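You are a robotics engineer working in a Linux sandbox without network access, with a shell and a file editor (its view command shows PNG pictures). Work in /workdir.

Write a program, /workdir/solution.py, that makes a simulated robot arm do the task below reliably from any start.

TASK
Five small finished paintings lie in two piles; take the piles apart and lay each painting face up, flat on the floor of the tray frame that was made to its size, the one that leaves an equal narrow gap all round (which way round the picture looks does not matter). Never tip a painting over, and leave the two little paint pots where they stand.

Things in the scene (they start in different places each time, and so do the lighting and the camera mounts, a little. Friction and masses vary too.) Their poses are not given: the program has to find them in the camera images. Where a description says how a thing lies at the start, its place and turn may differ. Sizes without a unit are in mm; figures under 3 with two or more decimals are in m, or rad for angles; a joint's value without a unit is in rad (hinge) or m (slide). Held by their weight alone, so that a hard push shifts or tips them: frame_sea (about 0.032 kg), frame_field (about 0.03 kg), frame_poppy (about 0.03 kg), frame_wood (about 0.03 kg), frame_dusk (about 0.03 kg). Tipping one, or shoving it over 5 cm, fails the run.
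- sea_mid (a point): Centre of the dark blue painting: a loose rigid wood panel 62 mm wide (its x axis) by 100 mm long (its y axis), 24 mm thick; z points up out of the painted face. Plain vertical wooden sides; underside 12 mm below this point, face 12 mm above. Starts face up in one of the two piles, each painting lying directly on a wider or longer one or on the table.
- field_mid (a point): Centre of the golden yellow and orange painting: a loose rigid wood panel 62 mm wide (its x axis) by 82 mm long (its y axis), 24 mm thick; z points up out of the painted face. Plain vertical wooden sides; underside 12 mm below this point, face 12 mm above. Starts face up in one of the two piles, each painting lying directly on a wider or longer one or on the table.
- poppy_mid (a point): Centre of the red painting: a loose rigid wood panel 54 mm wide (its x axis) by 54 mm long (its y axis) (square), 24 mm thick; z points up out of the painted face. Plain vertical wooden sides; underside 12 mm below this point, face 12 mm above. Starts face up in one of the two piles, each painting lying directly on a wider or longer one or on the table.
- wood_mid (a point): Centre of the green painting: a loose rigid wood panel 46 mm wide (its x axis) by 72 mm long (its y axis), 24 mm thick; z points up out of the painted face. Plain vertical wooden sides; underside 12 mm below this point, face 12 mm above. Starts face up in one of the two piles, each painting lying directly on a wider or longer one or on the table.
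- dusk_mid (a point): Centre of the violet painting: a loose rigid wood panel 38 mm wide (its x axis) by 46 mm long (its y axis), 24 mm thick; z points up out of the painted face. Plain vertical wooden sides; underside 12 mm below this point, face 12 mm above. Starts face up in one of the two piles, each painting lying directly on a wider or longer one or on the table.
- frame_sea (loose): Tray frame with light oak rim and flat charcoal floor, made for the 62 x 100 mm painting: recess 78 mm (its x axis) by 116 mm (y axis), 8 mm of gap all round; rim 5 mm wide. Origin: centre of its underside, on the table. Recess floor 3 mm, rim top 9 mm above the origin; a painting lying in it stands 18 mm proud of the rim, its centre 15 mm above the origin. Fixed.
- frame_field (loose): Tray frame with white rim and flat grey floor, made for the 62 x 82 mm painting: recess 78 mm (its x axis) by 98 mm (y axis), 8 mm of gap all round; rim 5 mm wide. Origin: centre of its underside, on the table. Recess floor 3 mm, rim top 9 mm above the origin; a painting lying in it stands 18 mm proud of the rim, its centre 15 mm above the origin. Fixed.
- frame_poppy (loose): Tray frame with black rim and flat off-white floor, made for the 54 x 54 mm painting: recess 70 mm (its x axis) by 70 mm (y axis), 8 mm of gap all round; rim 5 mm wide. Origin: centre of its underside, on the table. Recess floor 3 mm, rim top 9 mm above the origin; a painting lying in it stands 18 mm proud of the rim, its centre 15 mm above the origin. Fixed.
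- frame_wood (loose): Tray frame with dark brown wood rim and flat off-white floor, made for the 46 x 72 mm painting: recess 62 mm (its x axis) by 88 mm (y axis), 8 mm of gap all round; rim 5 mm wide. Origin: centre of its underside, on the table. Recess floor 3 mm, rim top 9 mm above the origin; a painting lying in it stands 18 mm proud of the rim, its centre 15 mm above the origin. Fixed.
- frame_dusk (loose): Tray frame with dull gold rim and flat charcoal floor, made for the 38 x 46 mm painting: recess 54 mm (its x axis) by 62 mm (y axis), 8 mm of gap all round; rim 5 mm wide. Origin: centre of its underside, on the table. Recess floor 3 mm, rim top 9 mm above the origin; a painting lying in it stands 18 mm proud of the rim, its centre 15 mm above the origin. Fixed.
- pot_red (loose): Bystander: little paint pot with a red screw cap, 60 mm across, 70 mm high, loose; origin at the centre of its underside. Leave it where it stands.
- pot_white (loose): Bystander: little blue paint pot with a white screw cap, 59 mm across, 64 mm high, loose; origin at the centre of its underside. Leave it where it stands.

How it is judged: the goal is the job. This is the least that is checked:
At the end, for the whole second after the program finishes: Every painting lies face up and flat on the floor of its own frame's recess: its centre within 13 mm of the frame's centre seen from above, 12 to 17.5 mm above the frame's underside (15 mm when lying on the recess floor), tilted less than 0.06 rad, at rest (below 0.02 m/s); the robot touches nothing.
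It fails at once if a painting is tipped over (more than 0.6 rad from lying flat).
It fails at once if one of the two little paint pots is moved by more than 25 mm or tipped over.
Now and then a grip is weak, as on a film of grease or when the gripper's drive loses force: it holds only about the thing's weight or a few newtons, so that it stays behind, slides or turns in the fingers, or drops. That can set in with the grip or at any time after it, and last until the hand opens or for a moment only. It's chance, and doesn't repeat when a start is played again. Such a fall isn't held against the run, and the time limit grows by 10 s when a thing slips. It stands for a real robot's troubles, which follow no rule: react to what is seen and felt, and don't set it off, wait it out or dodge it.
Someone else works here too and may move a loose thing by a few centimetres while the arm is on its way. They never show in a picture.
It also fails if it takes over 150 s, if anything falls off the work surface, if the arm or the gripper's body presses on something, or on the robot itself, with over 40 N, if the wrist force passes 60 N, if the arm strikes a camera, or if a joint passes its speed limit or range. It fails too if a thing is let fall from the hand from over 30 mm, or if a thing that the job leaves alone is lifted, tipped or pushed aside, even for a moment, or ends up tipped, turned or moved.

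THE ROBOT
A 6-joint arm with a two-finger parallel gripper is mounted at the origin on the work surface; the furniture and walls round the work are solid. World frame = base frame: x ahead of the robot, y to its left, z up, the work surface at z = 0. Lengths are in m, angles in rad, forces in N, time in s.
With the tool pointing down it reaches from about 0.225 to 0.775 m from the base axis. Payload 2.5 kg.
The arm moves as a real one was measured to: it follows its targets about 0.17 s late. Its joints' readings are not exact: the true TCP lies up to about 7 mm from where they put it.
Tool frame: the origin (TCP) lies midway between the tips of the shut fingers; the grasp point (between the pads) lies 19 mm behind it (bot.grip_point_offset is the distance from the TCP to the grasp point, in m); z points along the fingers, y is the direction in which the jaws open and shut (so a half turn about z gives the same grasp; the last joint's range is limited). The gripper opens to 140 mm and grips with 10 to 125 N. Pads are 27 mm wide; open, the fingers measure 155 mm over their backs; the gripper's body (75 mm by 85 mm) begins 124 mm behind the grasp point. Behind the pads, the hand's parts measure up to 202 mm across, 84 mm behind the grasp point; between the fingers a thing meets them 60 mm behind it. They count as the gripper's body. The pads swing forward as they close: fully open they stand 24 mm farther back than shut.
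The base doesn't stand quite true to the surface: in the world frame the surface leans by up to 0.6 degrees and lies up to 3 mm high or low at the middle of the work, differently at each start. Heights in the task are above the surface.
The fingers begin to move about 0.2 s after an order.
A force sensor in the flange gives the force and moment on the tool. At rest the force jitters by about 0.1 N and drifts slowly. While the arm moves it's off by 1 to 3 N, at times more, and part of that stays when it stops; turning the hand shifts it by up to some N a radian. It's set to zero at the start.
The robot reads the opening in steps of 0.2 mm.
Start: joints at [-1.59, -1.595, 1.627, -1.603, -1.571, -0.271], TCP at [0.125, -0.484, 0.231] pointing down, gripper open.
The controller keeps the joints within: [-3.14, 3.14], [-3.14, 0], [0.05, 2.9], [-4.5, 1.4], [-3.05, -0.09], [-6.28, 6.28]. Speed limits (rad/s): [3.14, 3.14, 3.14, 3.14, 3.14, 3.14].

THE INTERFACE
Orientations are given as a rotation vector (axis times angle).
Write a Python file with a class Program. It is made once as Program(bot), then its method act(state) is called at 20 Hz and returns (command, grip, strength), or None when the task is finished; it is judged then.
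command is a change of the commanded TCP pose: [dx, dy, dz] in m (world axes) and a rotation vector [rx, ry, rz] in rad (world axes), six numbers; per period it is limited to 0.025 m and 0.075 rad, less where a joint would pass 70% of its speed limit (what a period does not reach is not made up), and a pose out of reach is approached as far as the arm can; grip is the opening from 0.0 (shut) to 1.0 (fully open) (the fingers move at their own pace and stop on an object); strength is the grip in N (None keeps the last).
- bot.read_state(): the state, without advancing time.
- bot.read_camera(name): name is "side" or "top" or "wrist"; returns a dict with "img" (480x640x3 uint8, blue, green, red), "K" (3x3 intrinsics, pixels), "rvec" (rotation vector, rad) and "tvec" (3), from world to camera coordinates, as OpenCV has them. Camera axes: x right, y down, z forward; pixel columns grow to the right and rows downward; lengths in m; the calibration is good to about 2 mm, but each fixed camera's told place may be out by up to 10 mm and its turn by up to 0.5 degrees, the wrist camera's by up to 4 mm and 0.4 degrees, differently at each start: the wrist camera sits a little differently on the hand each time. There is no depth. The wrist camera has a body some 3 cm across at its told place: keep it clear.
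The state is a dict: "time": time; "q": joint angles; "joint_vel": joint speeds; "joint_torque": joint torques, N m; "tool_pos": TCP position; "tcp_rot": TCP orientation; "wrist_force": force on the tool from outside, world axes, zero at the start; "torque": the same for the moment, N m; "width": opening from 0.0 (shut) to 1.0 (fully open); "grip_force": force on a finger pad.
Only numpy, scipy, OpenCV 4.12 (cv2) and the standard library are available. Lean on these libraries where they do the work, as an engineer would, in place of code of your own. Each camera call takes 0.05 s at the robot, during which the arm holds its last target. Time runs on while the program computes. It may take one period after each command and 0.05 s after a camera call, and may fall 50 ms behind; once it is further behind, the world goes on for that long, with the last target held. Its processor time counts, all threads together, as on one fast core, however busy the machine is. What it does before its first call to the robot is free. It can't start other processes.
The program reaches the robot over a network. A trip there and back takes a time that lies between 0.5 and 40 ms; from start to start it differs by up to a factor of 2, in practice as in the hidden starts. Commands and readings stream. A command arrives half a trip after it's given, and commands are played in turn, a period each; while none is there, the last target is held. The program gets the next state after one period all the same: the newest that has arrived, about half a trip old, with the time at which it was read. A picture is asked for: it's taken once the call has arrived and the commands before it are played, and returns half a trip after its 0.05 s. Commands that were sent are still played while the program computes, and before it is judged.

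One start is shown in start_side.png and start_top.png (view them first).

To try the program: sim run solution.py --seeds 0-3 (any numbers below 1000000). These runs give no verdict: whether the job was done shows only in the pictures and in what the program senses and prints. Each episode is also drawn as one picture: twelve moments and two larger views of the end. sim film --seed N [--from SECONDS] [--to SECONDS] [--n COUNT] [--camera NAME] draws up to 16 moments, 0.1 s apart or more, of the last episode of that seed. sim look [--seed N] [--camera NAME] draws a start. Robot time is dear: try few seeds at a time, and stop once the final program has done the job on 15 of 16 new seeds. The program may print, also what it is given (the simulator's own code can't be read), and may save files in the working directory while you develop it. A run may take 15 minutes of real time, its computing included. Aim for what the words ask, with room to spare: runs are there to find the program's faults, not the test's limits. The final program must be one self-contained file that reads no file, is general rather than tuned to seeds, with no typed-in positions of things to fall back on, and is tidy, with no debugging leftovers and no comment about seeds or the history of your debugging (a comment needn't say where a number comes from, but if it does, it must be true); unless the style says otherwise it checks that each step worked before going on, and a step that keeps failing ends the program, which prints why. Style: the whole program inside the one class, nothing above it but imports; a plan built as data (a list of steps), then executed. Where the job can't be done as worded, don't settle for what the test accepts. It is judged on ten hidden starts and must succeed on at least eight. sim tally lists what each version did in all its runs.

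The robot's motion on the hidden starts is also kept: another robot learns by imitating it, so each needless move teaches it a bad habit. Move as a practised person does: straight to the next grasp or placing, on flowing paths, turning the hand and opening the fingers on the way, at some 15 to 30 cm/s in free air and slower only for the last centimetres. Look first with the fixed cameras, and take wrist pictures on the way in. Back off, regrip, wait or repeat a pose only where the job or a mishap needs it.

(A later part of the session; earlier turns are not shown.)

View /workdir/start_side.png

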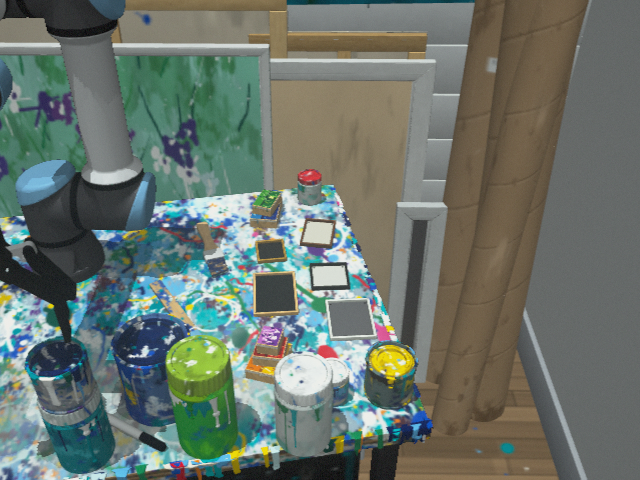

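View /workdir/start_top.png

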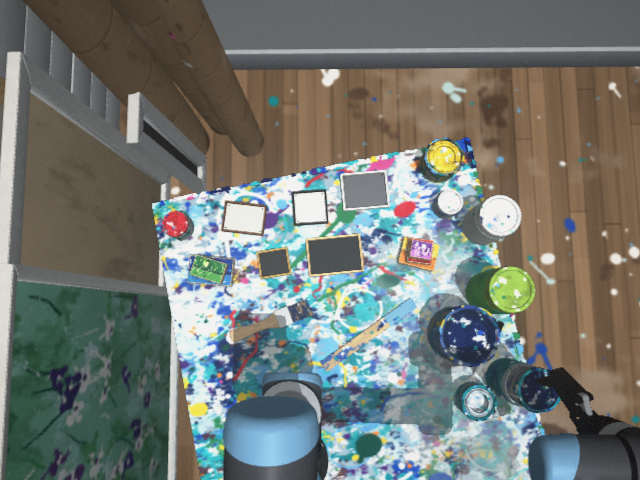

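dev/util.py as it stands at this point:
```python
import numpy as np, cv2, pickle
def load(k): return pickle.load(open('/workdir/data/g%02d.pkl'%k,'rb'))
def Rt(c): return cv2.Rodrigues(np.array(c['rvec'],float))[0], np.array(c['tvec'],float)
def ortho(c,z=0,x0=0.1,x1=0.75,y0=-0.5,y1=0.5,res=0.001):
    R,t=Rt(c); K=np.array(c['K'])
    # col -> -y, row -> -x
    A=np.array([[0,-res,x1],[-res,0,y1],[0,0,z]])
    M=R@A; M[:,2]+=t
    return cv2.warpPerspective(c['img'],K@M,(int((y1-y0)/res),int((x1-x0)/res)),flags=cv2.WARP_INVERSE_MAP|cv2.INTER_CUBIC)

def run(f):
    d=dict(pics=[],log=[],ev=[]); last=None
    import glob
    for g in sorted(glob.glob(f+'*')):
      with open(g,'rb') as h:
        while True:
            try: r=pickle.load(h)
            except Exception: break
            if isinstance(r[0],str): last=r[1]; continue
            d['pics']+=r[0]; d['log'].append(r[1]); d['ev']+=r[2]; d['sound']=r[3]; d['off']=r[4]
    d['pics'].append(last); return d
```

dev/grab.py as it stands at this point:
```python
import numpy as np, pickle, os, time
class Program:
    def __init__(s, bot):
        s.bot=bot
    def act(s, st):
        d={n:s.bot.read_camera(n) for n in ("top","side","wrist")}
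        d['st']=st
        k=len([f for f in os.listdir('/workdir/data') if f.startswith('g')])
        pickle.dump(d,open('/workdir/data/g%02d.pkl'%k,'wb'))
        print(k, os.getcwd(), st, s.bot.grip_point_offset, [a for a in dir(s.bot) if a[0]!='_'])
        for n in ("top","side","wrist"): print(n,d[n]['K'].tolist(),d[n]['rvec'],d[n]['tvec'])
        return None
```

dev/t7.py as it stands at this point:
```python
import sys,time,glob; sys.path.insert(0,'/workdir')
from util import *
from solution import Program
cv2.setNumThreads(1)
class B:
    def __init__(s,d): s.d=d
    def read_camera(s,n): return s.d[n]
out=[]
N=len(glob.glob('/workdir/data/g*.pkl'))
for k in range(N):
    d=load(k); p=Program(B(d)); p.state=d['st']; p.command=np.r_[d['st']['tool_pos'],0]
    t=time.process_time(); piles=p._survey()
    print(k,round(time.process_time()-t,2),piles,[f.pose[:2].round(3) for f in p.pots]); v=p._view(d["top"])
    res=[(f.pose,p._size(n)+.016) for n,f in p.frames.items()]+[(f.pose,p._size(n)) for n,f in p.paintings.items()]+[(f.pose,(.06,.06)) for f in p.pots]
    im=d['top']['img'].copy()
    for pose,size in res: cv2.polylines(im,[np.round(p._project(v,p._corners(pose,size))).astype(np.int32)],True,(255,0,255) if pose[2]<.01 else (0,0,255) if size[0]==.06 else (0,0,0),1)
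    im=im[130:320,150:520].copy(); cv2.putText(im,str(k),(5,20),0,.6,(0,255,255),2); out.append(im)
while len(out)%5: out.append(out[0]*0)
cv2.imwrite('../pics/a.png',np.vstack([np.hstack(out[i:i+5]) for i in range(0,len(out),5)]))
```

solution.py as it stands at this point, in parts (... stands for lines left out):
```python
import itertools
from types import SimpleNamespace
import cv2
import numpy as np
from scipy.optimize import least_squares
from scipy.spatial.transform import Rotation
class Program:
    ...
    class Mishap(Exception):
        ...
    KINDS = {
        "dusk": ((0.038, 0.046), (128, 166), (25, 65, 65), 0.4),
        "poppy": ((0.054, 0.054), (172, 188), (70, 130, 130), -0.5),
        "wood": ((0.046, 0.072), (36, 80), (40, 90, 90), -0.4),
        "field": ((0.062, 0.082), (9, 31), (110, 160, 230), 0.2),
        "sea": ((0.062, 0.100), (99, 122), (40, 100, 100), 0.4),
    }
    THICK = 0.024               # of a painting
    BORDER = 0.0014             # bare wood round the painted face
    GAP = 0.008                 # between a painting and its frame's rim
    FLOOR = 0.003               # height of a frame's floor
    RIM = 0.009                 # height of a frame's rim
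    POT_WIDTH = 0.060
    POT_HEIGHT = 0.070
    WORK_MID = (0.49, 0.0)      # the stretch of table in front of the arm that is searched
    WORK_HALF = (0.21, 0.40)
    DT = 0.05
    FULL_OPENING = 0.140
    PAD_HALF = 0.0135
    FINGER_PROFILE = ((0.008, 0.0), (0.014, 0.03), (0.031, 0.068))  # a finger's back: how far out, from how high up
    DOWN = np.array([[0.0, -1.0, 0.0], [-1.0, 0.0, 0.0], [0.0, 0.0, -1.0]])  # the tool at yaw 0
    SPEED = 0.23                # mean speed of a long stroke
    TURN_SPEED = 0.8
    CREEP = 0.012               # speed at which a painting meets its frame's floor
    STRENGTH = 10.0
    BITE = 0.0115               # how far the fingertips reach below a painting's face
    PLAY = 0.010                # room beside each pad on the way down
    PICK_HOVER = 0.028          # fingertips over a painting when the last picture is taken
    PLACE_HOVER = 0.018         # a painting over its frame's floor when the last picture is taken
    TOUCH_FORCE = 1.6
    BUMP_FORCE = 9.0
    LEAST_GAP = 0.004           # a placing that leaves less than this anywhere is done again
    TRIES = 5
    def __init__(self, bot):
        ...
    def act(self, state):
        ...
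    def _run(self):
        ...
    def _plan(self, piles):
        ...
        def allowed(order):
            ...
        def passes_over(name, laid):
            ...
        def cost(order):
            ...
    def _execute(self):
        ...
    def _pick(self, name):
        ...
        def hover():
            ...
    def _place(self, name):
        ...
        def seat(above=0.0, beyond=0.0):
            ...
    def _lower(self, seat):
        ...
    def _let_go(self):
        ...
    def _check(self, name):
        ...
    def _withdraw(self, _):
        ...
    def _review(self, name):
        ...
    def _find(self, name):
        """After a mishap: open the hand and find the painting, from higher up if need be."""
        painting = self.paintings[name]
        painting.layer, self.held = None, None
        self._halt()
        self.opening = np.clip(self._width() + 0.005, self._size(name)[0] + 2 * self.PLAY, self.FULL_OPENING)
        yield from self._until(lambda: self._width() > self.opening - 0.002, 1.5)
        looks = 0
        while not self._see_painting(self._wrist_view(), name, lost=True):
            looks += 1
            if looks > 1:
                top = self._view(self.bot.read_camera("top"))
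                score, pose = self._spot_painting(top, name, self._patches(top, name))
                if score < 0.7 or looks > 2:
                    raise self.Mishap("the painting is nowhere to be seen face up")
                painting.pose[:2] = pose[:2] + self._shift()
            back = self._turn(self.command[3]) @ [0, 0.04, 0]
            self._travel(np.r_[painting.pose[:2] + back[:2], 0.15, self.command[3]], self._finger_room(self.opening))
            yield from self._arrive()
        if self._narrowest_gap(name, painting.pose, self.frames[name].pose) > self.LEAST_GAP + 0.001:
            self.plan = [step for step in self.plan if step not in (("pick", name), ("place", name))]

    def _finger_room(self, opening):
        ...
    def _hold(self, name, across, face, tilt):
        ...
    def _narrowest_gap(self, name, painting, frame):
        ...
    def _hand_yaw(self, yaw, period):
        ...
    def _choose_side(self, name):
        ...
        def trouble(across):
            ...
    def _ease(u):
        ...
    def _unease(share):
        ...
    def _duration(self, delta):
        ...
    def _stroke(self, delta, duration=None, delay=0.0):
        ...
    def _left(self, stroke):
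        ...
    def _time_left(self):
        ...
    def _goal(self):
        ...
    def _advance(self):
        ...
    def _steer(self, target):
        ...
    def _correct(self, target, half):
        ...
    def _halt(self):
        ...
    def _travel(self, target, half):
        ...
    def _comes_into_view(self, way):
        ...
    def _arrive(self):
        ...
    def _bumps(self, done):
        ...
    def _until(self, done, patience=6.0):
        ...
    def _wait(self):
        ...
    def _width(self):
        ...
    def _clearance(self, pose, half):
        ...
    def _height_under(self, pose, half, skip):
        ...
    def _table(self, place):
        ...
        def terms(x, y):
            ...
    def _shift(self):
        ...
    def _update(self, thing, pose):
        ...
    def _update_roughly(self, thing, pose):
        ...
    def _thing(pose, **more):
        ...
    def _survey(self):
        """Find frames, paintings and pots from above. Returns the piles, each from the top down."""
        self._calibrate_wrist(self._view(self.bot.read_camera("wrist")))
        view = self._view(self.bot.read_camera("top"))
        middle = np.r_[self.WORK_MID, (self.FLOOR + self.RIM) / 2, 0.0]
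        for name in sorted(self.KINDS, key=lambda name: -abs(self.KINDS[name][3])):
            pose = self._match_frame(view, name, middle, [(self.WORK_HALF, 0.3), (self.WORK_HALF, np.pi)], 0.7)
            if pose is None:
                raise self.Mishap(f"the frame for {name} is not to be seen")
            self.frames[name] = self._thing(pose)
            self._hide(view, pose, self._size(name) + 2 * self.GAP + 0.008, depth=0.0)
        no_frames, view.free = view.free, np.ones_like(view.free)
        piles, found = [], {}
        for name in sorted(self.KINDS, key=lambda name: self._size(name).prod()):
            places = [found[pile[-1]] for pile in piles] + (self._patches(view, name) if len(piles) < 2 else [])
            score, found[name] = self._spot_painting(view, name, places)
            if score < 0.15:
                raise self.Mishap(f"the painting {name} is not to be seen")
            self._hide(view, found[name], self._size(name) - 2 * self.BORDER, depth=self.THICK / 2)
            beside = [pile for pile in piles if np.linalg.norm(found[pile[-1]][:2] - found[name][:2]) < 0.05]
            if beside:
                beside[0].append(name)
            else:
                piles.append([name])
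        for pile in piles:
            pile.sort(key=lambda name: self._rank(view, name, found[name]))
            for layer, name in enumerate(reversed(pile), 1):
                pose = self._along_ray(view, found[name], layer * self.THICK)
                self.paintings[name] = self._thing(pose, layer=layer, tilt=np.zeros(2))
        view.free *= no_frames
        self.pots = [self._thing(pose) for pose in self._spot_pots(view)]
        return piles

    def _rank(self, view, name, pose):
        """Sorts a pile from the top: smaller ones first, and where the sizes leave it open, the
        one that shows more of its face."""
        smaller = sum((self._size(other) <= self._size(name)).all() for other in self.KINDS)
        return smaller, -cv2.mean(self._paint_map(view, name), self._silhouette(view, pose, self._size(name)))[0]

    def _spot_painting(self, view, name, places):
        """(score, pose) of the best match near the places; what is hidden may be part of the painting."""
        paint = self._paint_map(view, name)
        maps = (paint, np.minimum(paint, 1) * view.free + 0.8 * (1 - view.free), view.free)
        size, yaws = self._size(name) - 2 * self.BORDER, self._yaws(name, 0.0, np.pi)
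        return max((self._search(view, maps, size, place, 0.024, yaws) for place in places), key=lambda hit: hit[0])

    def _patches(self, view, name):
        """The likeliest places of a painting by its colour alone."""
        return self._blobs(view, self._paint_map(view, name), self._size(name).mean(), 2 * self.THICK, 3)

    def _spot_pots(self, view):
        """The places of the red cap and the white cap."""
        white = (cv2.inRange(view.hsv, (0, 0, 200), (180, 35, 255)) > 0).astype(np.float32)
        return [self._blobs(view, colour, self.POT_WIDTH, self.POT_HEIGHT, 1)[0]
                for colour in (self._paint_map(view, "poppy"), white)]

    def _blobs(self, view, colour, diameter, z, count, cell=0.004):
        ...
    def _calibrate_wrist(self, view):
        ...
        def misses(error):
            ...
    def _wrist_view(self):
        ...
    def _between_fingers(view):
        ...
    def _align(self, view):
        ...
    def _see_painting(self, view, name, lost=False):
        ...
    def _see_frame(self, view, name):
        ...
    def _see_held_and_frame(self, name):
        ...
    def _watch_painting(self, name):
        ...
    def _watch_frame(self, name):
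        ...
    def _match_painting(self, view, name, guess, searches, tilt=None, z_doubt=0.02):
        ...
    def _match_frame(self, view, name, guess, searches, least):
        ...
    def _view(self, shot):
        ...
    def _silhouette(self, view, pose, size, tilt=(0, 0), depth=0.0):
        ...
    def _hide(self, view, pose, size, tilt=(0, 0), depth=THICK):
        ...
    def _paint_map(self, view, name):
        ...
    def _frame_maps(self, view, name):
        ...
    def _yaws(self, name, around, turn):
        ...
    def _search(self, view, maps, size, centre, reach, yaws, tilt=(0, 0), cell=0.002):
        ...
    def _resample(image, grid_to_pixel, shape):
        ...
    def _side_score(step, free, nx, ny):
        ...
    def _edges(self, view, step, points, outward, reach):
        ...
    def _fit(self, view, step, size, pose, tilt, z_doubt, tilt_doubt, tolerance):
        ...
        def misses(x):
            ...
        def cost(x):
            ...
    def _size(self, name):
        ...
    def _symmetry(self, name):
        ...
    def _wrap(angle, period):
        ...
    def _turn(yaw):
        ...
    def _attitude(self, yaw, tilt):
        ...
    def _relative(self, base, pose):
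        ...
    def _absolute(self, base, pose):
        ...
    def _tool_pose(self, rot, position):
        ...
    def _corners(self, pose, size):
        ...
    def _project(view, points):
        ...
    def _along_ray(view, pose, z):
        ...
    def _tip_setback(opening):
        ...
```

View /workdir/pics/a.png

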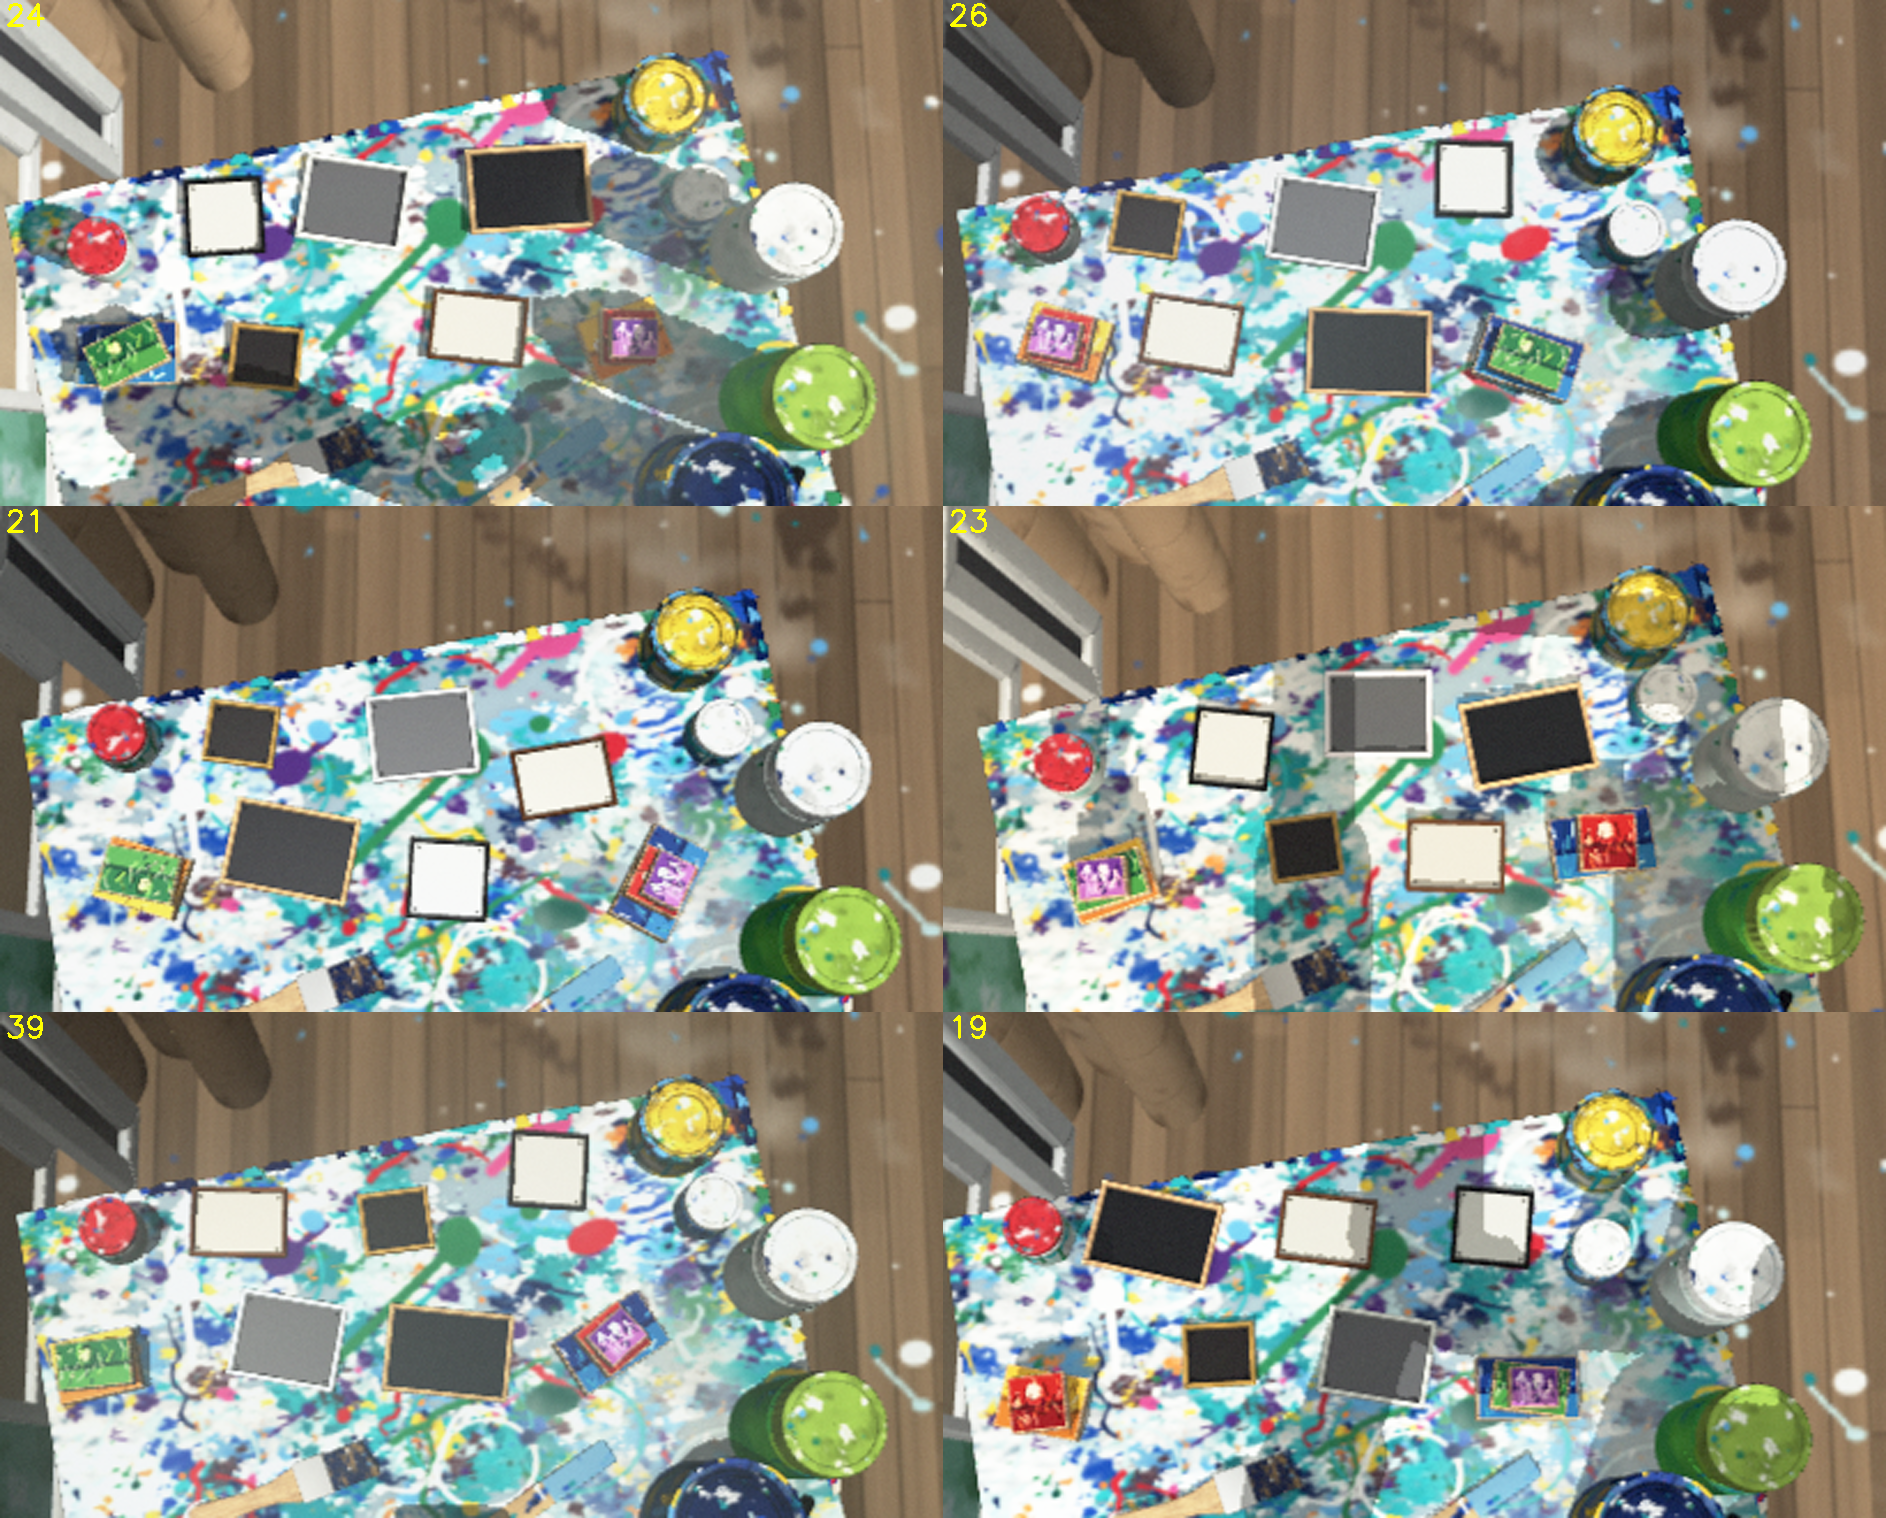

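```bash
cd /workdir/dev && cat > t9.py <<'E'
import sys,time,glob; sys.path.insert(0,'/workdir')
from util import *
from solution import Program
cv2.setNumThreads(1)
class B:
    def __init__(s,d): s.d=d
    def read_camera(s,n): return s.d[n]
o=Program._spot_painting
def sp(s,view,name,places):
    t=time.process_time(); r=o(s,view,name,places); t=time.process_time()-t
    print('  ',name,'%.0f ms'%(1e3*t),[(tuple(float(x) for x in p[:2].round(2)),round(o(s,view,name,[p])[0],2)) for p in places]); return r
Program._spot_painting=sp
for k in map(int,sys.argv[1:]):
    print(k); d=load(k); p=Program(B(d)); p.state=d['st']; p.command=np.r_[d['st']['tool_pos'],0]; p._survey()
E
python3 t9.py 24 26 21 23 0 1 2 6 39
```

```text
24
   dusk 101 ms [((0.52, 0.04), 0.46), ((0.42, -0.31), 0.99), ((0.49, -0.11), 0.01)]
   poppy 81 ms [((0.42, -0.31), 0.57), ((0.52, 0.22), 0.59), ((0.31, 0.11), 0.01), ((0.55, -0.26), -0.0)]
   wood 77 ms [((0.42, -0.31), 0.11), ((0.52, 0.21), 0.29)]
   field 85 ms [((0.42, -0.31), 0.37), ((0.52, 0.23), 0.27)]
   sea 101 ms [((0.42, -0.3), 0.28), ((0.52, 0.23), 0.25)]
26
   dusk 101 ms [((0.54, 0.06), 0.5), ((0.45, 0.22), 1.04), ((0.68, -0.4), -0.07)]
   poppy 93 ms [((0.45, 0.22), 0.8), ((0.56, 0.24), 0.58), ((0.56, -0.25), 0.28), ((0.32, 0.13), -0.02)]
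   wood 142 ms [((0.45, 0.21), 0.27), ((0.37, -0.4), 0.53), ((0.55, -0.11), 0.39), ((0.36, 0.4), 0.48)]
   field 90 ms [((0.45, 0.21), 0.65), ((0.37, -0.41), 0.19)]
   sea 88 ms [((0.45, 0.21), 0.35), ((0.37, -0.41), 0.29)]
21
   dusk 96 ms [((0.52, 0.04), 0.52), ((0.43, -0.34), 0.91), ((0.33, 0.33), 0.06)]
   poppy 122 ms [((0.42, -0.33), 0.74), ((0.55, 0.21), 0.53), ((0.55, -0.28), 0.03), ((0.61, -0.06), 0.06)]
   wood 222 ms [((0.42, -0.32), 0.26), ((0.42, 0.19), 1.08), ((0.28, 0.32), 0.37), ((0.32, 0.28), 0.64)]
   field 90 ms [((0.42, -0.32), 0.14), ((0.41, 0.18), 0.59)]
   sea 98 ms [((0.42, -0.32), 0.61), ((0.41, 0.17), 0.33)]
23
   dusk 106 ms [((0.42, 0.18), 1.02), ((0.51, -0.35), 0.04), ((0.34, 0.33), 0.11)]
   poppy 84 ms [((0.42, 0.18), 0.14), ((0.53, 0.22), 0.57), ((0.44, -0.3), 1.09), ((0.32, 0.11), 0.02)]
   wood 77 ms [((0.42, 0.18), 0.74), ((0.44, -0.31), 0.25)]
   field 89 ms [((0.42, 0.18), 0.94), ((0.44, -0.31), 0.12)]
   sea 91 ms [((0.42, 0.17), 0.35), ((0.44, -0.31), 0.55)]
0
   dusk 139 ms [((0.52, 0.06), 0.56), ((0.42, -0.28), 0.91), ((0.5, -0.33), 0.05)]
   poppy 102 ms [((0.41, -0.27), 0.12), ((0.55, 0.25), 0.55), ((0.42, 0.23), 1.09), ((0.54, -0.24), 0.28)]
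   wood 101 ms [((0.41, -0.27), 0.76), ((0.43, 0.23), 0.25)]
   field 138 ms [((0.41, -0.27), 0.17), ((0.43, 0.23), 0.89)]
   sea 143 ms [((0.41, -0.27), 0.54), ((0.42, 0.23), 0.35)]
1
   dusk 109 ms [((0.45, 0.19), 0.98), ((0.35, 0.35), 0.08), ((0.51, -0.34), 0.0)]
   poppy 94 ms [((0.45, 0.2), 0.79), ((0.56, 0.23), 0.57), ((0.56, -0.25), 0.27), ((0.32, 0.12), -0.01)]
   wood 220 ms [((0.45, 0.19), 0.25), ((0.55, -0.12), 0.33), ((0.36, -0.4), 0.54), ((0.45, -0.27), 1.09)]
   field 88 ms [((0.45, 0.19), 0.77), ((0.44, -0.26), 0.15)]
   sea 103 ms [((0.44, 0.19), 0.35), ((0.44, -0.26), 0.65)]
2
   dusk 145 ms [((0.47, -0.31), 0.95), ((0.49, -0.11), 0.01), ((0.66, -0.22), 0.08)]
   poppy 134 ms [((0.47, -0.31), 0.82), ((0.54, 0.26), 0.56), ((0.54, -0.26), 0.28), ((0.62, -0.06), 0.05)]
   wood 220 ms [((0.47, -0.3), 0.26), ((0.4, 0.21), 1.0), ((0.28, 0.32), 0.36), ((0.34, 0.28), 0.58)]
   field 139 ms [((0.47, -0.3), 0.12), ((0.4, 0.2), 0.73)]
   sea 99 ms [((0.47, -0.3), 0.74), ((0.4, 0.2), 0.33)]
6
   dusk 134 ms [((0.66, -0.21), 0.37), ((0.43, -0.24), 0.88), ((0.62, -0.17), 0.22)]
   poppy 93 ms [((0.43, -0.25), 0.14), ((0.56, 0.24), 0.6), ((0.4, 0.22), 1.0), ((0.55, -0.26), 0.14)]
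   wood 112 ms [((0.43, -0.25), 0.77), ((0.4, 0.22), 0.25)]
   field 90 ms [((0.43, -0.25), 0.42), ((0.4, 0.22), 0.13)]
   sea 97 ms [((0.42, -0.25), 0.28), ((0.4, 0.22), 0.62)]
39
   dusk 109 ms [((0.52, 0.05), 0.31), ((0.45, -0.28), 1.04), ((0.49, -0.1), -0.04)]
   poppy 124 ms [((0.45, -0.28), 0.85), ((0.55, 0.22), 0.59), ((0.55, -0.25), 0.26), ((0.31, 0.12), -0.01)]
   wood 199 ms [((0.45, -0.27), 0.27), ((0.54, -0.12), 0.47), ((0.36, -0.4), 0.55), ((0.42, 0.22), 0.99)]
   field 114 ms [((0.45, -0.27), 0.14), ((0.42, 0.24), 0.76)]
   sea 124 ms [((0.45, -0.27), 0.62), ((0.42, 0.23), 0.36)]
```

```bash
cd /workdir && sim run dev/grab.py --seeds 36-75 | grep -c ran; python3 - <<'E'
s=open('solution.py').read()
open('dev/v_before_survey.py','w').write(s)
a=s.index("        piles, found = [], {}\n"); b=s.index("        for pile in piles:\n            pile.sort(")
s=s[:a]+'''        found = self._spot_tops(view)
        piles = [[name] for name in found]
        for name in sorted(self.KINDS, key=lambda name: self._size(name).prod()):
            if name not in found:
                hits = [self._spot_painting(view, name, found[pile[-1]]) for pile in piles]
                best = np.argmax([score for score, _ in hits])
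                if hits[best][0] < 0.15:
                    raise self.Mishap(f"the painting {name} is not to be seen")
                found[name] = hits[best][1]
                piles[best].append(name)
            self._hide(view, found[name], self._size(name) - 2 * self.BORDER, depth=self.THICK / 2)
'''+s[b:]
a=s.index("    def _spot_painting("); b=s.index("    def _spot_pots(")
s=s[:a]+'''    def _spot_tops(self, view):
        """The poses of the two paintings that lie on top: the smallest, and the best match elsewhere."""
        smallest, *others = sorted(self.KINDS, key=lambda name: self._size(name).prod())
        elsewhere = SimpleNamespace(**{**vars(view), "free": view.free.copy()})
        tops = {}
        for names in ([smallest], others):
            hits = {}
            for name in names:
                hits[name] = self._spot_anywhere(elsewhere, name)
                if hits[name][0] > 0.85:
                    break
            name = max(hits, key=lambda name: hits[name][0])
            score, tops[name] = hits[name]
            if score < 0.5:
                raise self.Mishap("the two piles are not to be seen")
            self._hide(elsewhere, tops[name], (0.11, 0.11))
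        return tops

    def _spot_anywhere(self, view, name):
        """(score, pose) of the best match on the whole stretch of table."""
        paint = self._paint_map(view, name)
        maps, size = (paint, np.minimum(paint, view.free), view.free), self._size(name) - 2 * self.BORDER
        yaws = self._yaws(name, 0.0, np.pi)
        _, place = self._search(view, maps, size, np.r_[self.WORK_MID, 2 * self.THICK], self.WORK_HALF, yaws[1::2],
                                cell=0.004)
        return self._search(view, maps, size, place, 0.008, self._yaws(name, place[3], 0.3))

    def _spot_painting(self, view, name, place):
        """(score, pose) of the best match near a place; what is hidden may be part of the painting."""
        paint = self._paint_map(view, name)
        maps = (paint, np.minimum(paint, 1) * view.free + 0.8 * (1 - view.free), view.free)
        return self._search(view, maps, self._size(name) - 2 * self.BORDER, place, 0.024, self._yaws(name, 0.0, np.pi))

'''+s[b:]
s=s.replace("self._spot_painting(top, name, self._patches(top, name))","self._spot_anywhere(top, name)")
open('solution.py','w').write(s)
E
cd dev; cat > t7.py <<'E'
import sys,time,glob; sys.path.insert(0,'/workdir')
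from util import *
from solution import Program
cv2.setNumThreads(1)
class B:
    def __init__(s,d): s.d=d
    def read_camera(s,n): return s.d[n]
out=[]; msg=[]
for fn in ('_spot_anywhere','_spot_painting'):
    def wrap(o,fn):
        def sp(s,view,name,*a):
            r=o(s,view,name,*a); msg.append(('*' if 'any' in fn else '')+name[0]+'%.2f'%r[0]); return r
        return sp
    setattr(Program,fn,wrap(getattr(Program,fn),fn))
a,b=map(int,sys.argv[1:3])
for k in range(a,b):
    d=load(k); p=Program(B(d)); p.state=d['st']; p.command=np.r_[d['st']['tool_pos'],0]; msg.clear()
    t=time.process_time()
    try: piles=p._survey()
    except p.Mishap as e: piles=[[str(e)]]; print(e)
    print(k,'%.2f'%(time.process_time()-t),[''.join(n[0] for n in q) for q in piles],*msg,*[f.pose[:2].round(2) for f in p.pots]); v=p._view(d["top"])
    res=[(f.pose,p._size(n)+.016) for n,f in p.frames.items()]+[(f.pose,p._size(n)) for n,f in p.paintings.items()]+[(f.pose,(.06,.06)) for f in p.pots]
    im=d['top']['img'].copy()
    for pose,size in res: cv2.polylines(im,[np.round(p._project(v,p._corners(pose,size))).astype(np.int32)],True,(255,0,255) if pose[2]<.01 else (0,0,255) if size[0]==.06 else (0,0,0),1)
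    im=im[130:320,150:520].copy(); cv2.putText(im,str(k),(5,20),0,.6,(0,255,255),2); out.append(im)
while len(out)%5: out.append(out[0]*0)
cv2.imwrite('../pics/a.png',np.vstack([np.hstack(out[i:i+5]) for i in range(0,len(out),5)]))
E
python3 t7.py 0 40; python3 t7.py 40 80
```

View /workdir/pics/a.png

```text
40
0 0.98 ['dws', 'pf'] *d1.02 *p1.04 w0.78 w0.25 f0.17 f0.88 s0.53 s0.34 [0.54 0.24] [ 0.57 -0.34]
1 0.99 ['dpf', 'ws'] *d0.94 *p0.57 *w1.10 p0.79 p-0.16 f0.77 f0.15 s0.35 s0.62 [0.56 0.23] [ 0.57 -0.36]
2 1.11 ['dps', 'wf'] *d0.94 *p0.54 *w1.02 p0.76 p-0.24 f0.13 f0.69 s0.71 s0.32 [0.54 0.26] [ 0.58 -0.38]
3 0.96 ['dwf', 'ps'] *d0.94 *p0.98 w0.76 w0.25 f0.73 f0.12 s0.30 s0.67 [0.56 0.21] [ 0.57 -0.34]
4 1.15 ['dpf', 'ws'] *d0.86 *p0.55 *w1.03 p0.79 p-0.25 f0.64 f0.15 s0.28 s0.58 [0.56 0.22] [ 0.56 -0.35]
5 1.06 ['dwf', 'ps'] *d0.94 *p1.04 w0.82 w0.31 f0.75 f0.11 s0.31 s0.72 [0.54 0.22] [ 0.57 -0.36]
6 1.52 ['dwf', 'ps'] *d0.82 *p0.99 w0.79 w0.25 f0.44 f0.12 s0.28 s0.67 [0.56 0.23] [ 0.58 -0.37]
7 1.77 ['dps', 'wf'] *d0.86 *p0.58 *w1.03 p0.79 p-0.24 f0.15 f0.72 s0.60 s0.34 [0.56 0.22] [ 0.59 -0.36]
8 1.32 ['dwf', 'ps'] *d0.98 *p0.97 w0.72 w0.25 f0.69 f0.13 s0.28 s0.65 [0.57 0.24] [ 0.58 -0.36]
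9 0.93 ['dpf', 'ws'] *d0.91 *p0.59 *w0.99 p0.75 p-0.20 f0.69 f0.16 s0.35 s0.67 [0.55 0.23] [ 0.57 -0.38]
10 0.94 ['dwf', 'ps'] *d1.07 *p1.03 w0.84 w0.28 f0.79 f0.14 s0.35 s0.62 [0.55 0.22] [ 0.57 -0.34]
11 0.82 ['dws', 'pf'] *d1.03 *p0.99 w0.81 w0.24 f0.15 f0.82 s0.55 s0.28 [0.52 0.2 ] [ 0.53 -0.34]
12 1.21 ['dps', 'wf'] *d0.98 *p0.57 *w1.01 p0.78 p-0.22 f0.16 f0.79 s0.52 s0.28 [0.52 0.24] [ 0.56 -0.34]
13 0.97 ['dpf', 'ws'] *d1.00 *p0.61 *w0.90 p0.68 p-0.25 f0.67 f0.15 s0.31 s0.60 [0.53 0.25] [ 0.56 -0.36]
14 1.24 ['dwf', 'ps'] *d1.06 *p1.08 w0.67 w0.28 f0.51 f0.12 s0.34 s0.60 [0.54 0.22] [ 0.59 -0.36]
15 1.04 ['dwf', 'ps'] *d1.00 *p1.05 w0.80 w0.27 f0.76 f0.12 s0.28 s0.49 [0.54 0.19] [ 0.57 -0.36]
16 1.14 ['dps', 'wf'] *d1.04 *p0.57 *w1.10 p0.75 p-0.12 f0.18 f0.74 s0.46 s0.30 [0.53 0.25] [ 0.56 -0.37]
17 0.91 ['dws', 'pf'] *d0.84 *p1.04 w0.71 w0.25 f0.16 f0.58 s0.68 s0.28 [0.56 0.23] [ 0.58 -0.35]
18 1.16 ['dpf', 'ws'] *d1.08 *p0.56 *w1.07 p0.72 p-0.22 f0.69 f0.15 s0.36 s0.66 [0.55 0.21] [ 0.57 -0.38]
19 0.94 ['dws', 'pf'] *d1.14 *p1.05 w0.82 w0.27 f0.15 f0.80 s0.59 s0.32 [0.56 0.21] [ 0.54 -0.34]
20 1.11 ['dpf', 'ws'] *d0.94 *p0.57 *w1.09 p0.82 p-0.22 f0.60 f0.16 s0.34 s0.68 [0.55 0.21] [ 0.57 -0.36]
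21 1.02 ['dps', 'wf'] *d0.96 *p0.53 *w1.01 p0.74 p-0.25 f0.14 f0.61 s0.62 s0.33 [0.54 0.2 ] [ 0.59 -0.  ]
22 0.99 ['dps', 'wf'] *d1.03 *p0.57 *w1.08 p0.89 p-0.24 f0.14 f0.92 s0.56 s0.33 [0.53 0.23] [ 0.56 -0.36]
23 1.13 ['dwf', 'ps'] *d1.06 *p1.01 w0.75 w0.25 f0.89 f0.12 s0.34 s0.58 [0.53 0.21] [0.48 0.22]
24 0.94 ['dpf', 'ws'] *d1.03 *p0.58 *w1.11 p0.54 p-0.25 f0.49 f0.19 s0.28 s0.68 [0.52 0.21] [ 0.6 -0.4]
25 0.89 ['dwf', 'ps'] *d1.07 *p1.06 w0.81 w0.25 f0.99 f0.14 s0.33 s0.57 [0.54 0.26] [ 0.56 -0.37]
26 1.03 ['dpf', 'ws'] *d1.01 *p0.60 *w1.03 p0.78 p-0.07 f0.66 f0.15 s0.35 s0.88 [0.56 0.24] [ 0.57 -0.35]
27 0.88 ['dws', 'pf'] *d0.97 *p1.05 w0.77 w0.25 f0.15 f0.59 s0.76 s0.36 [0.55 0.23] [ 0.53 -0.33]
28 1.04 ['dpf', 'ws'] *d0.88 *p0.53 *w1.00 p0.70 p-0.25 f0.30 f0.16 s0.27 s0.66 [0.54 0.23] [ 0.56 -0.34]
29 1.11 ['dps', 'wf'] *d1.05 *p0.58 *w1.02 p0.64 p-0.25 f0.11 f0.68 s0.43 s0.29 [0.53 0.26] [ 0.57 -0.37]
30 0.93 ['dwf', 'ps'] *d1.01 *p1.05 w0.85 w0.30 f0.84 f0.11 s0.34 s0.57 [0.52 0.23] [ 0.56 -0.36]
31 0.99 ['dpf', 'ws'] *d1.02 *p0.55 *w1.00 p0.70 p-0.25 f0.86 f0.16 s0.29 s0.66 [0.56 0.23] [ 0.57 -0.38]
32 1.02 ['dpf', 'ws'] *d1.04 *p0.53 *w0.93 p0.82 p-0.21 f0.80 f0.15 s0.37 s0.76 [0.53 0.24] [ 0.57 -0.35]
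33 0.89 ['dws', 'pf'] *d1.01 *p1.08 w0.76 w0.24 f0.16 f0.91 s0.47 s0.28 [0.52 0.25] [ 0.56 -0.37]
34 0.99 ['dpf', 'ws'] *d1.10 *p0.56 *w1.09 p0.78 p-0.19 f0.73 f0.16 s0.32 s0.62 [0.5 0.2] [ 0.56 -0.34]
35 0.85 ['dws', 'pf'] *d0.88 *p0.95 w0.75 w0.25 f0.16 f0.71 s0.59 s0.35 [0.57 0.22] [ 0.58 -0.37]
36 0.91 ['dps', 'wf'] *d0.92 *p0.58 *w0.94 p0.75 p-0.25 f0.16 f0.57 s0.69 s0.33 [0.56 0.24] [ 0.58 -0.34]
37 0.93 ['dps', 'wf'] *d0.84 *p0.55 *w1.07 p0.64 p-0.25 f0.11 f0.74 s0.67 s0.36 [0.55 0.23] [ 0.56 -0.37]
38 1.05 ['dpf', 'ws'] *d1.01 *p0.58 *w1.11 p0.62 p-0.25 f0.79 f0.15 s0.30 s0.58 [0.54 0.24] [ 0.57 -0.36]
39 0.93 ['dps', 'wf'] *d1.00 *p0.59 *w0.99 p0.83 p-0.25 f0.14 f0.78 s0.63 s0.36 [0.55 0.22] [0.6  0.01]
40 1.02 ['dps', 'wf'] *d1.02 *p0.59 *w0.97 p0.67 p-0.24 f0.13 f0.70 s0.51 s0.38 [0.54 0.23] [ 0.58 -0.36]
41 1.00 ['dws', 'pf'] *d0.96 *p1.07 w0.69 w0.25 f0.16 f0.84 s0.69 s0.27 [0.55 0.22] [ 0.58 -0.34]
42 1.09 ['dps', 'wf'] *d0.98 *p0.51 *w1.06 p0.66 p-0.11 f0.12 f0.83 s0.66 s0.27 [0.55 0.24] [ 0.58 -0.36]
43 1.02 ['dpf', 'ws'] *d1.05 *p0.65 *w1.08 p0.80 p-0.21 f0.81 f0.15 s0.33 s0.62 [0.55 0.22] [ 0.57 -0.37]
44 1.12 ['dws', 'pf'] *d0.93 *p1.07 w0.82 w0.25 f0.17 f0.61 s0.70 s0.34 [0.52 0.22] [ 0.56 -0.38]
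45 1.52 ['dpf', 'ws'] *d1.02 *p0.60 *w1.09 p0.72 p-0.22 f0.73 f0.19 s0.31 s0.67 [0.53 0.22] [ 0.57 -0.36]
46 1.24 ['dws', 'pf'] *d1.00 *p1.03 w0.58 w0.25 f0.16 f0.79 s0.73 s0.27 [0.55 0.23] [ 0.57 -0.36]
47 1.22 ['dws', 'pf'] *d1.03 *p1.08 w0.69 w0.28 f0.17 f0.86 s0.60 s0.29 [0.55 0.23] [ 0.58 -0.36]
48 1.00 ['dws', 'pf'] *d1.00 *p0.99 w0.76 w0.24 f0.16 f0.96 s0.55 s0.27 [0.52 0.26] [ 0.59 -0.36]
49 1.66 ['dpf', 'ws'] *d1.07 *p0.65 *w1.05 p0.75 p-0.25 f0.82 f0.15 s0.27 s0.62 [0.56 0.23] [ 0.58 -0.35]
50 1.25 ['dpf', 'ws'] *d1.01 *p0.52 *w1.10 p0.87 p-0.25 f0.69 f0.15 s0.37 s0.66 [0.55 0.26] [ 0.55 -0.34]
51 1.59 ['dwf', 'ps'] *d1.02 *p1.01 w0.85 w0.25 f0.85 f0.12 s0.29 s0.64 [0.53 0.21] [ 0.57 -0.34]
52 0.88 ['dpf', 'ws'] *d0.93 *p0.58 *w1.00 p0.76 p-0.13 f0.85 f0.15 s0.31 s0.67 [0.56 0.21] [ 0.57 -0.37]
53 1.15 ['dpf', 'ws'] *d0.97 *p0.56 *w1.04 p0.83 p-0.18 f0.83 f0.15 s0.31 s0.70 [0.54 0.2 ] [ 0.54 -0.34]
54 2.55 ['dwf', 'ps'] *d1.00 *p0.95 w0.82 w0.25 f0.71 f0.13 s0.28 s0.63 [0.55 0.25] [ 0.55 -0.34]
55 1.66 ['dps', 'wf'] *d1.02 *p0.52 *w1.09 p0.86 p-0.21 f0.18 f0.72 s0.61 s0.28 [0.52 0.24] [ 0.56 -0.35]
56 2.13 ['dps', 'wf'] *d0.98 *p0.61 *w1.06 p0.86 p-0.25 f0.15 f0.74 s0.57 s0.31 [0.52 0.23] [ 0.58 -0.38]
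57 1.88 ['dwf', 'ps'] *d0.96 *p1.02 w0.79 w0.25 f0.83 f0.14 s0.28 s0.63 [0.52 0.26] [ 0.57 -0.33]
58 0.97 ['dwf', 'ps'] *d1.01 *p0.95 w0.74 w0.25 f0.58 f0.12 s0.29 s0.49 [0.54 0.22] [ 0.58 -0.38]
59 1.80 ['dps', 'wf'] *d0.91 *p0.54 *w1.10 p0.93 p-0.23 f0.15 f0.52 s0.56 s0.36 [0.54 0.24] [ 0.55 -0.37]
60 2.09 ['dws', 'pf'] *d0.99 *p1.06 w0.72 w0.25 f0.16 f0.80 s0.69 s0.28 [0.54 0.26] [ 0.57 -0.36]
61 1.58 ['dps', 'wf'] *d1.02 *p0.58 *w1.16 p0.88 p-0.24 f0.13 f0.90 s0.57 s0.28 [0.54 0.22] [ 0.58 -0.37]
62 1.83 ['dpf', 'ws'] *d1.03 *p0.56 *w1.14 p0.65 p-0.25 f0.90 f0.18 s0.27 s0.59 [0.52 0.23] [ 0.57 -0.36]
63 1.72 ['dws', 'pf'] *d0.97 *p1.03 w0.76 w0.25 f0.15 f0.70 s0.73 s0.37 [0.55 0.22] [0.59 0.  ]
64 1.72 ['dwf', 'ps'] *d1.01 *p1.05 w0.81 w0.25 f0.93 f0.12 s0.29 s0.55 [0.54 0.25] [ 0.55 -0.34]
65 2.25 ['dws', 'pf'] *d0.84 *p0.99 w0.55 w0.28 f0.15 f0.54 s0.72 s0.27 [0.56 0.23] [ 0.57 -0.37]
66 1.29 ['dps', 'wf'] *d0.86 *p0.57 *w1.07 p0.74 p-0.20 f0.18 f0.73 s0.66 s0.29 [0.41 0.24] [ 0.57 -0.37]
67 2.11 ['dpf', 'ws'] *d0.99 *p0.60 *w1.06 p0.73 p-0.23 f0.83 f0.17 s0.28 s0.66 [0.52 0.18] [ 0.54 -0.37]
68 1.15 ['dwf', 'ps'] *d0.90 *p1.01 w0.77 w0.27 f0.59 f0.12 s0.28 s0.59 [0.55 0.22] [0.6  0.01]
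69 1.18 ['dps', 'wf'] *d0.98 *p0.56 *w1.09 p0.66 p-0.24 f0.13 f0.87 s0.68 s0.32 [0.54 0.22] [ 0.57 -0.34]
70 1.03 ['dpf', 'ws'] *d1.05 *p0.52 *w1.02 p0.87 p-0.24 f0.98 f0.15 s0.28 s0.56 [0.56 0.25] [ 0.58 -0.36]
71 1.11 ['dpf', 'ws'] *d0.94 *p0.54 *w1.04 p0.79 p-0.24 f0.72 f0.16 s0.28 s0.68 [0.54 0.22] [ 0.54 -0.34]
72 1.19 ['dps', 'wf'] *d1.04 *p0.57 *w1.09 p0.83 p-0.25 f0.17 f0.85 s0.58 s0.27 [0.56 0.24] [ 0.59 -0.35]
73 1.39 ['dps', 'wf'] *d1.03 *p0.55 *w1.13 p0.65 p-0.25 f0.13 f0.83 s0.63 s0.27 [0.53 0.24] [ 0.57 -0.36]
74 1.06 ['dpf', 'ws'] *d1.03 *p0.57 *w1.07 p0.67 p-0.25 f0.84 f0.15 s0.35 s0.63 [0.54 0.24] [ 0.56 -0.33]
75 1.09 ['dws', 'pf'] *d1.07 *p1.10 w0.80 w0.25 f0.16 f0.94 s0.62 s0.32 [0.56 0.22] [ 0.57 -0.34]
76 1.23 ['dws', 'pf'] *d0.93 *p1.01 w0.73 w0.25 f0.16 f1.00 s0.62 s0.31 [0.51 0.22] [ 0.54 -0.34]
77 1.12 ['dpf', 'ws'] *d0.93 *p0.57 *w1.06 p0.62 p-0.25 f0.80 f0.15 s0.31 s0.64 [0.5  0.21] [ 0.57 -0.37]
78 1.15 ['dws', 'pf'] *d0.92 *p1.04 w0.74 w0.31 f0.17 f0.56 s0.51 s0.28 [0.51 0.24] [ 0.56 -0.33]
79 1.28 ['dwf', 'ps'] *d1.08 *p1.03 w0.87 w0.26 f0.80 f0.12 s0.30 s0.73 [0.54 0.2 ] [0.35 0.1 ]
```

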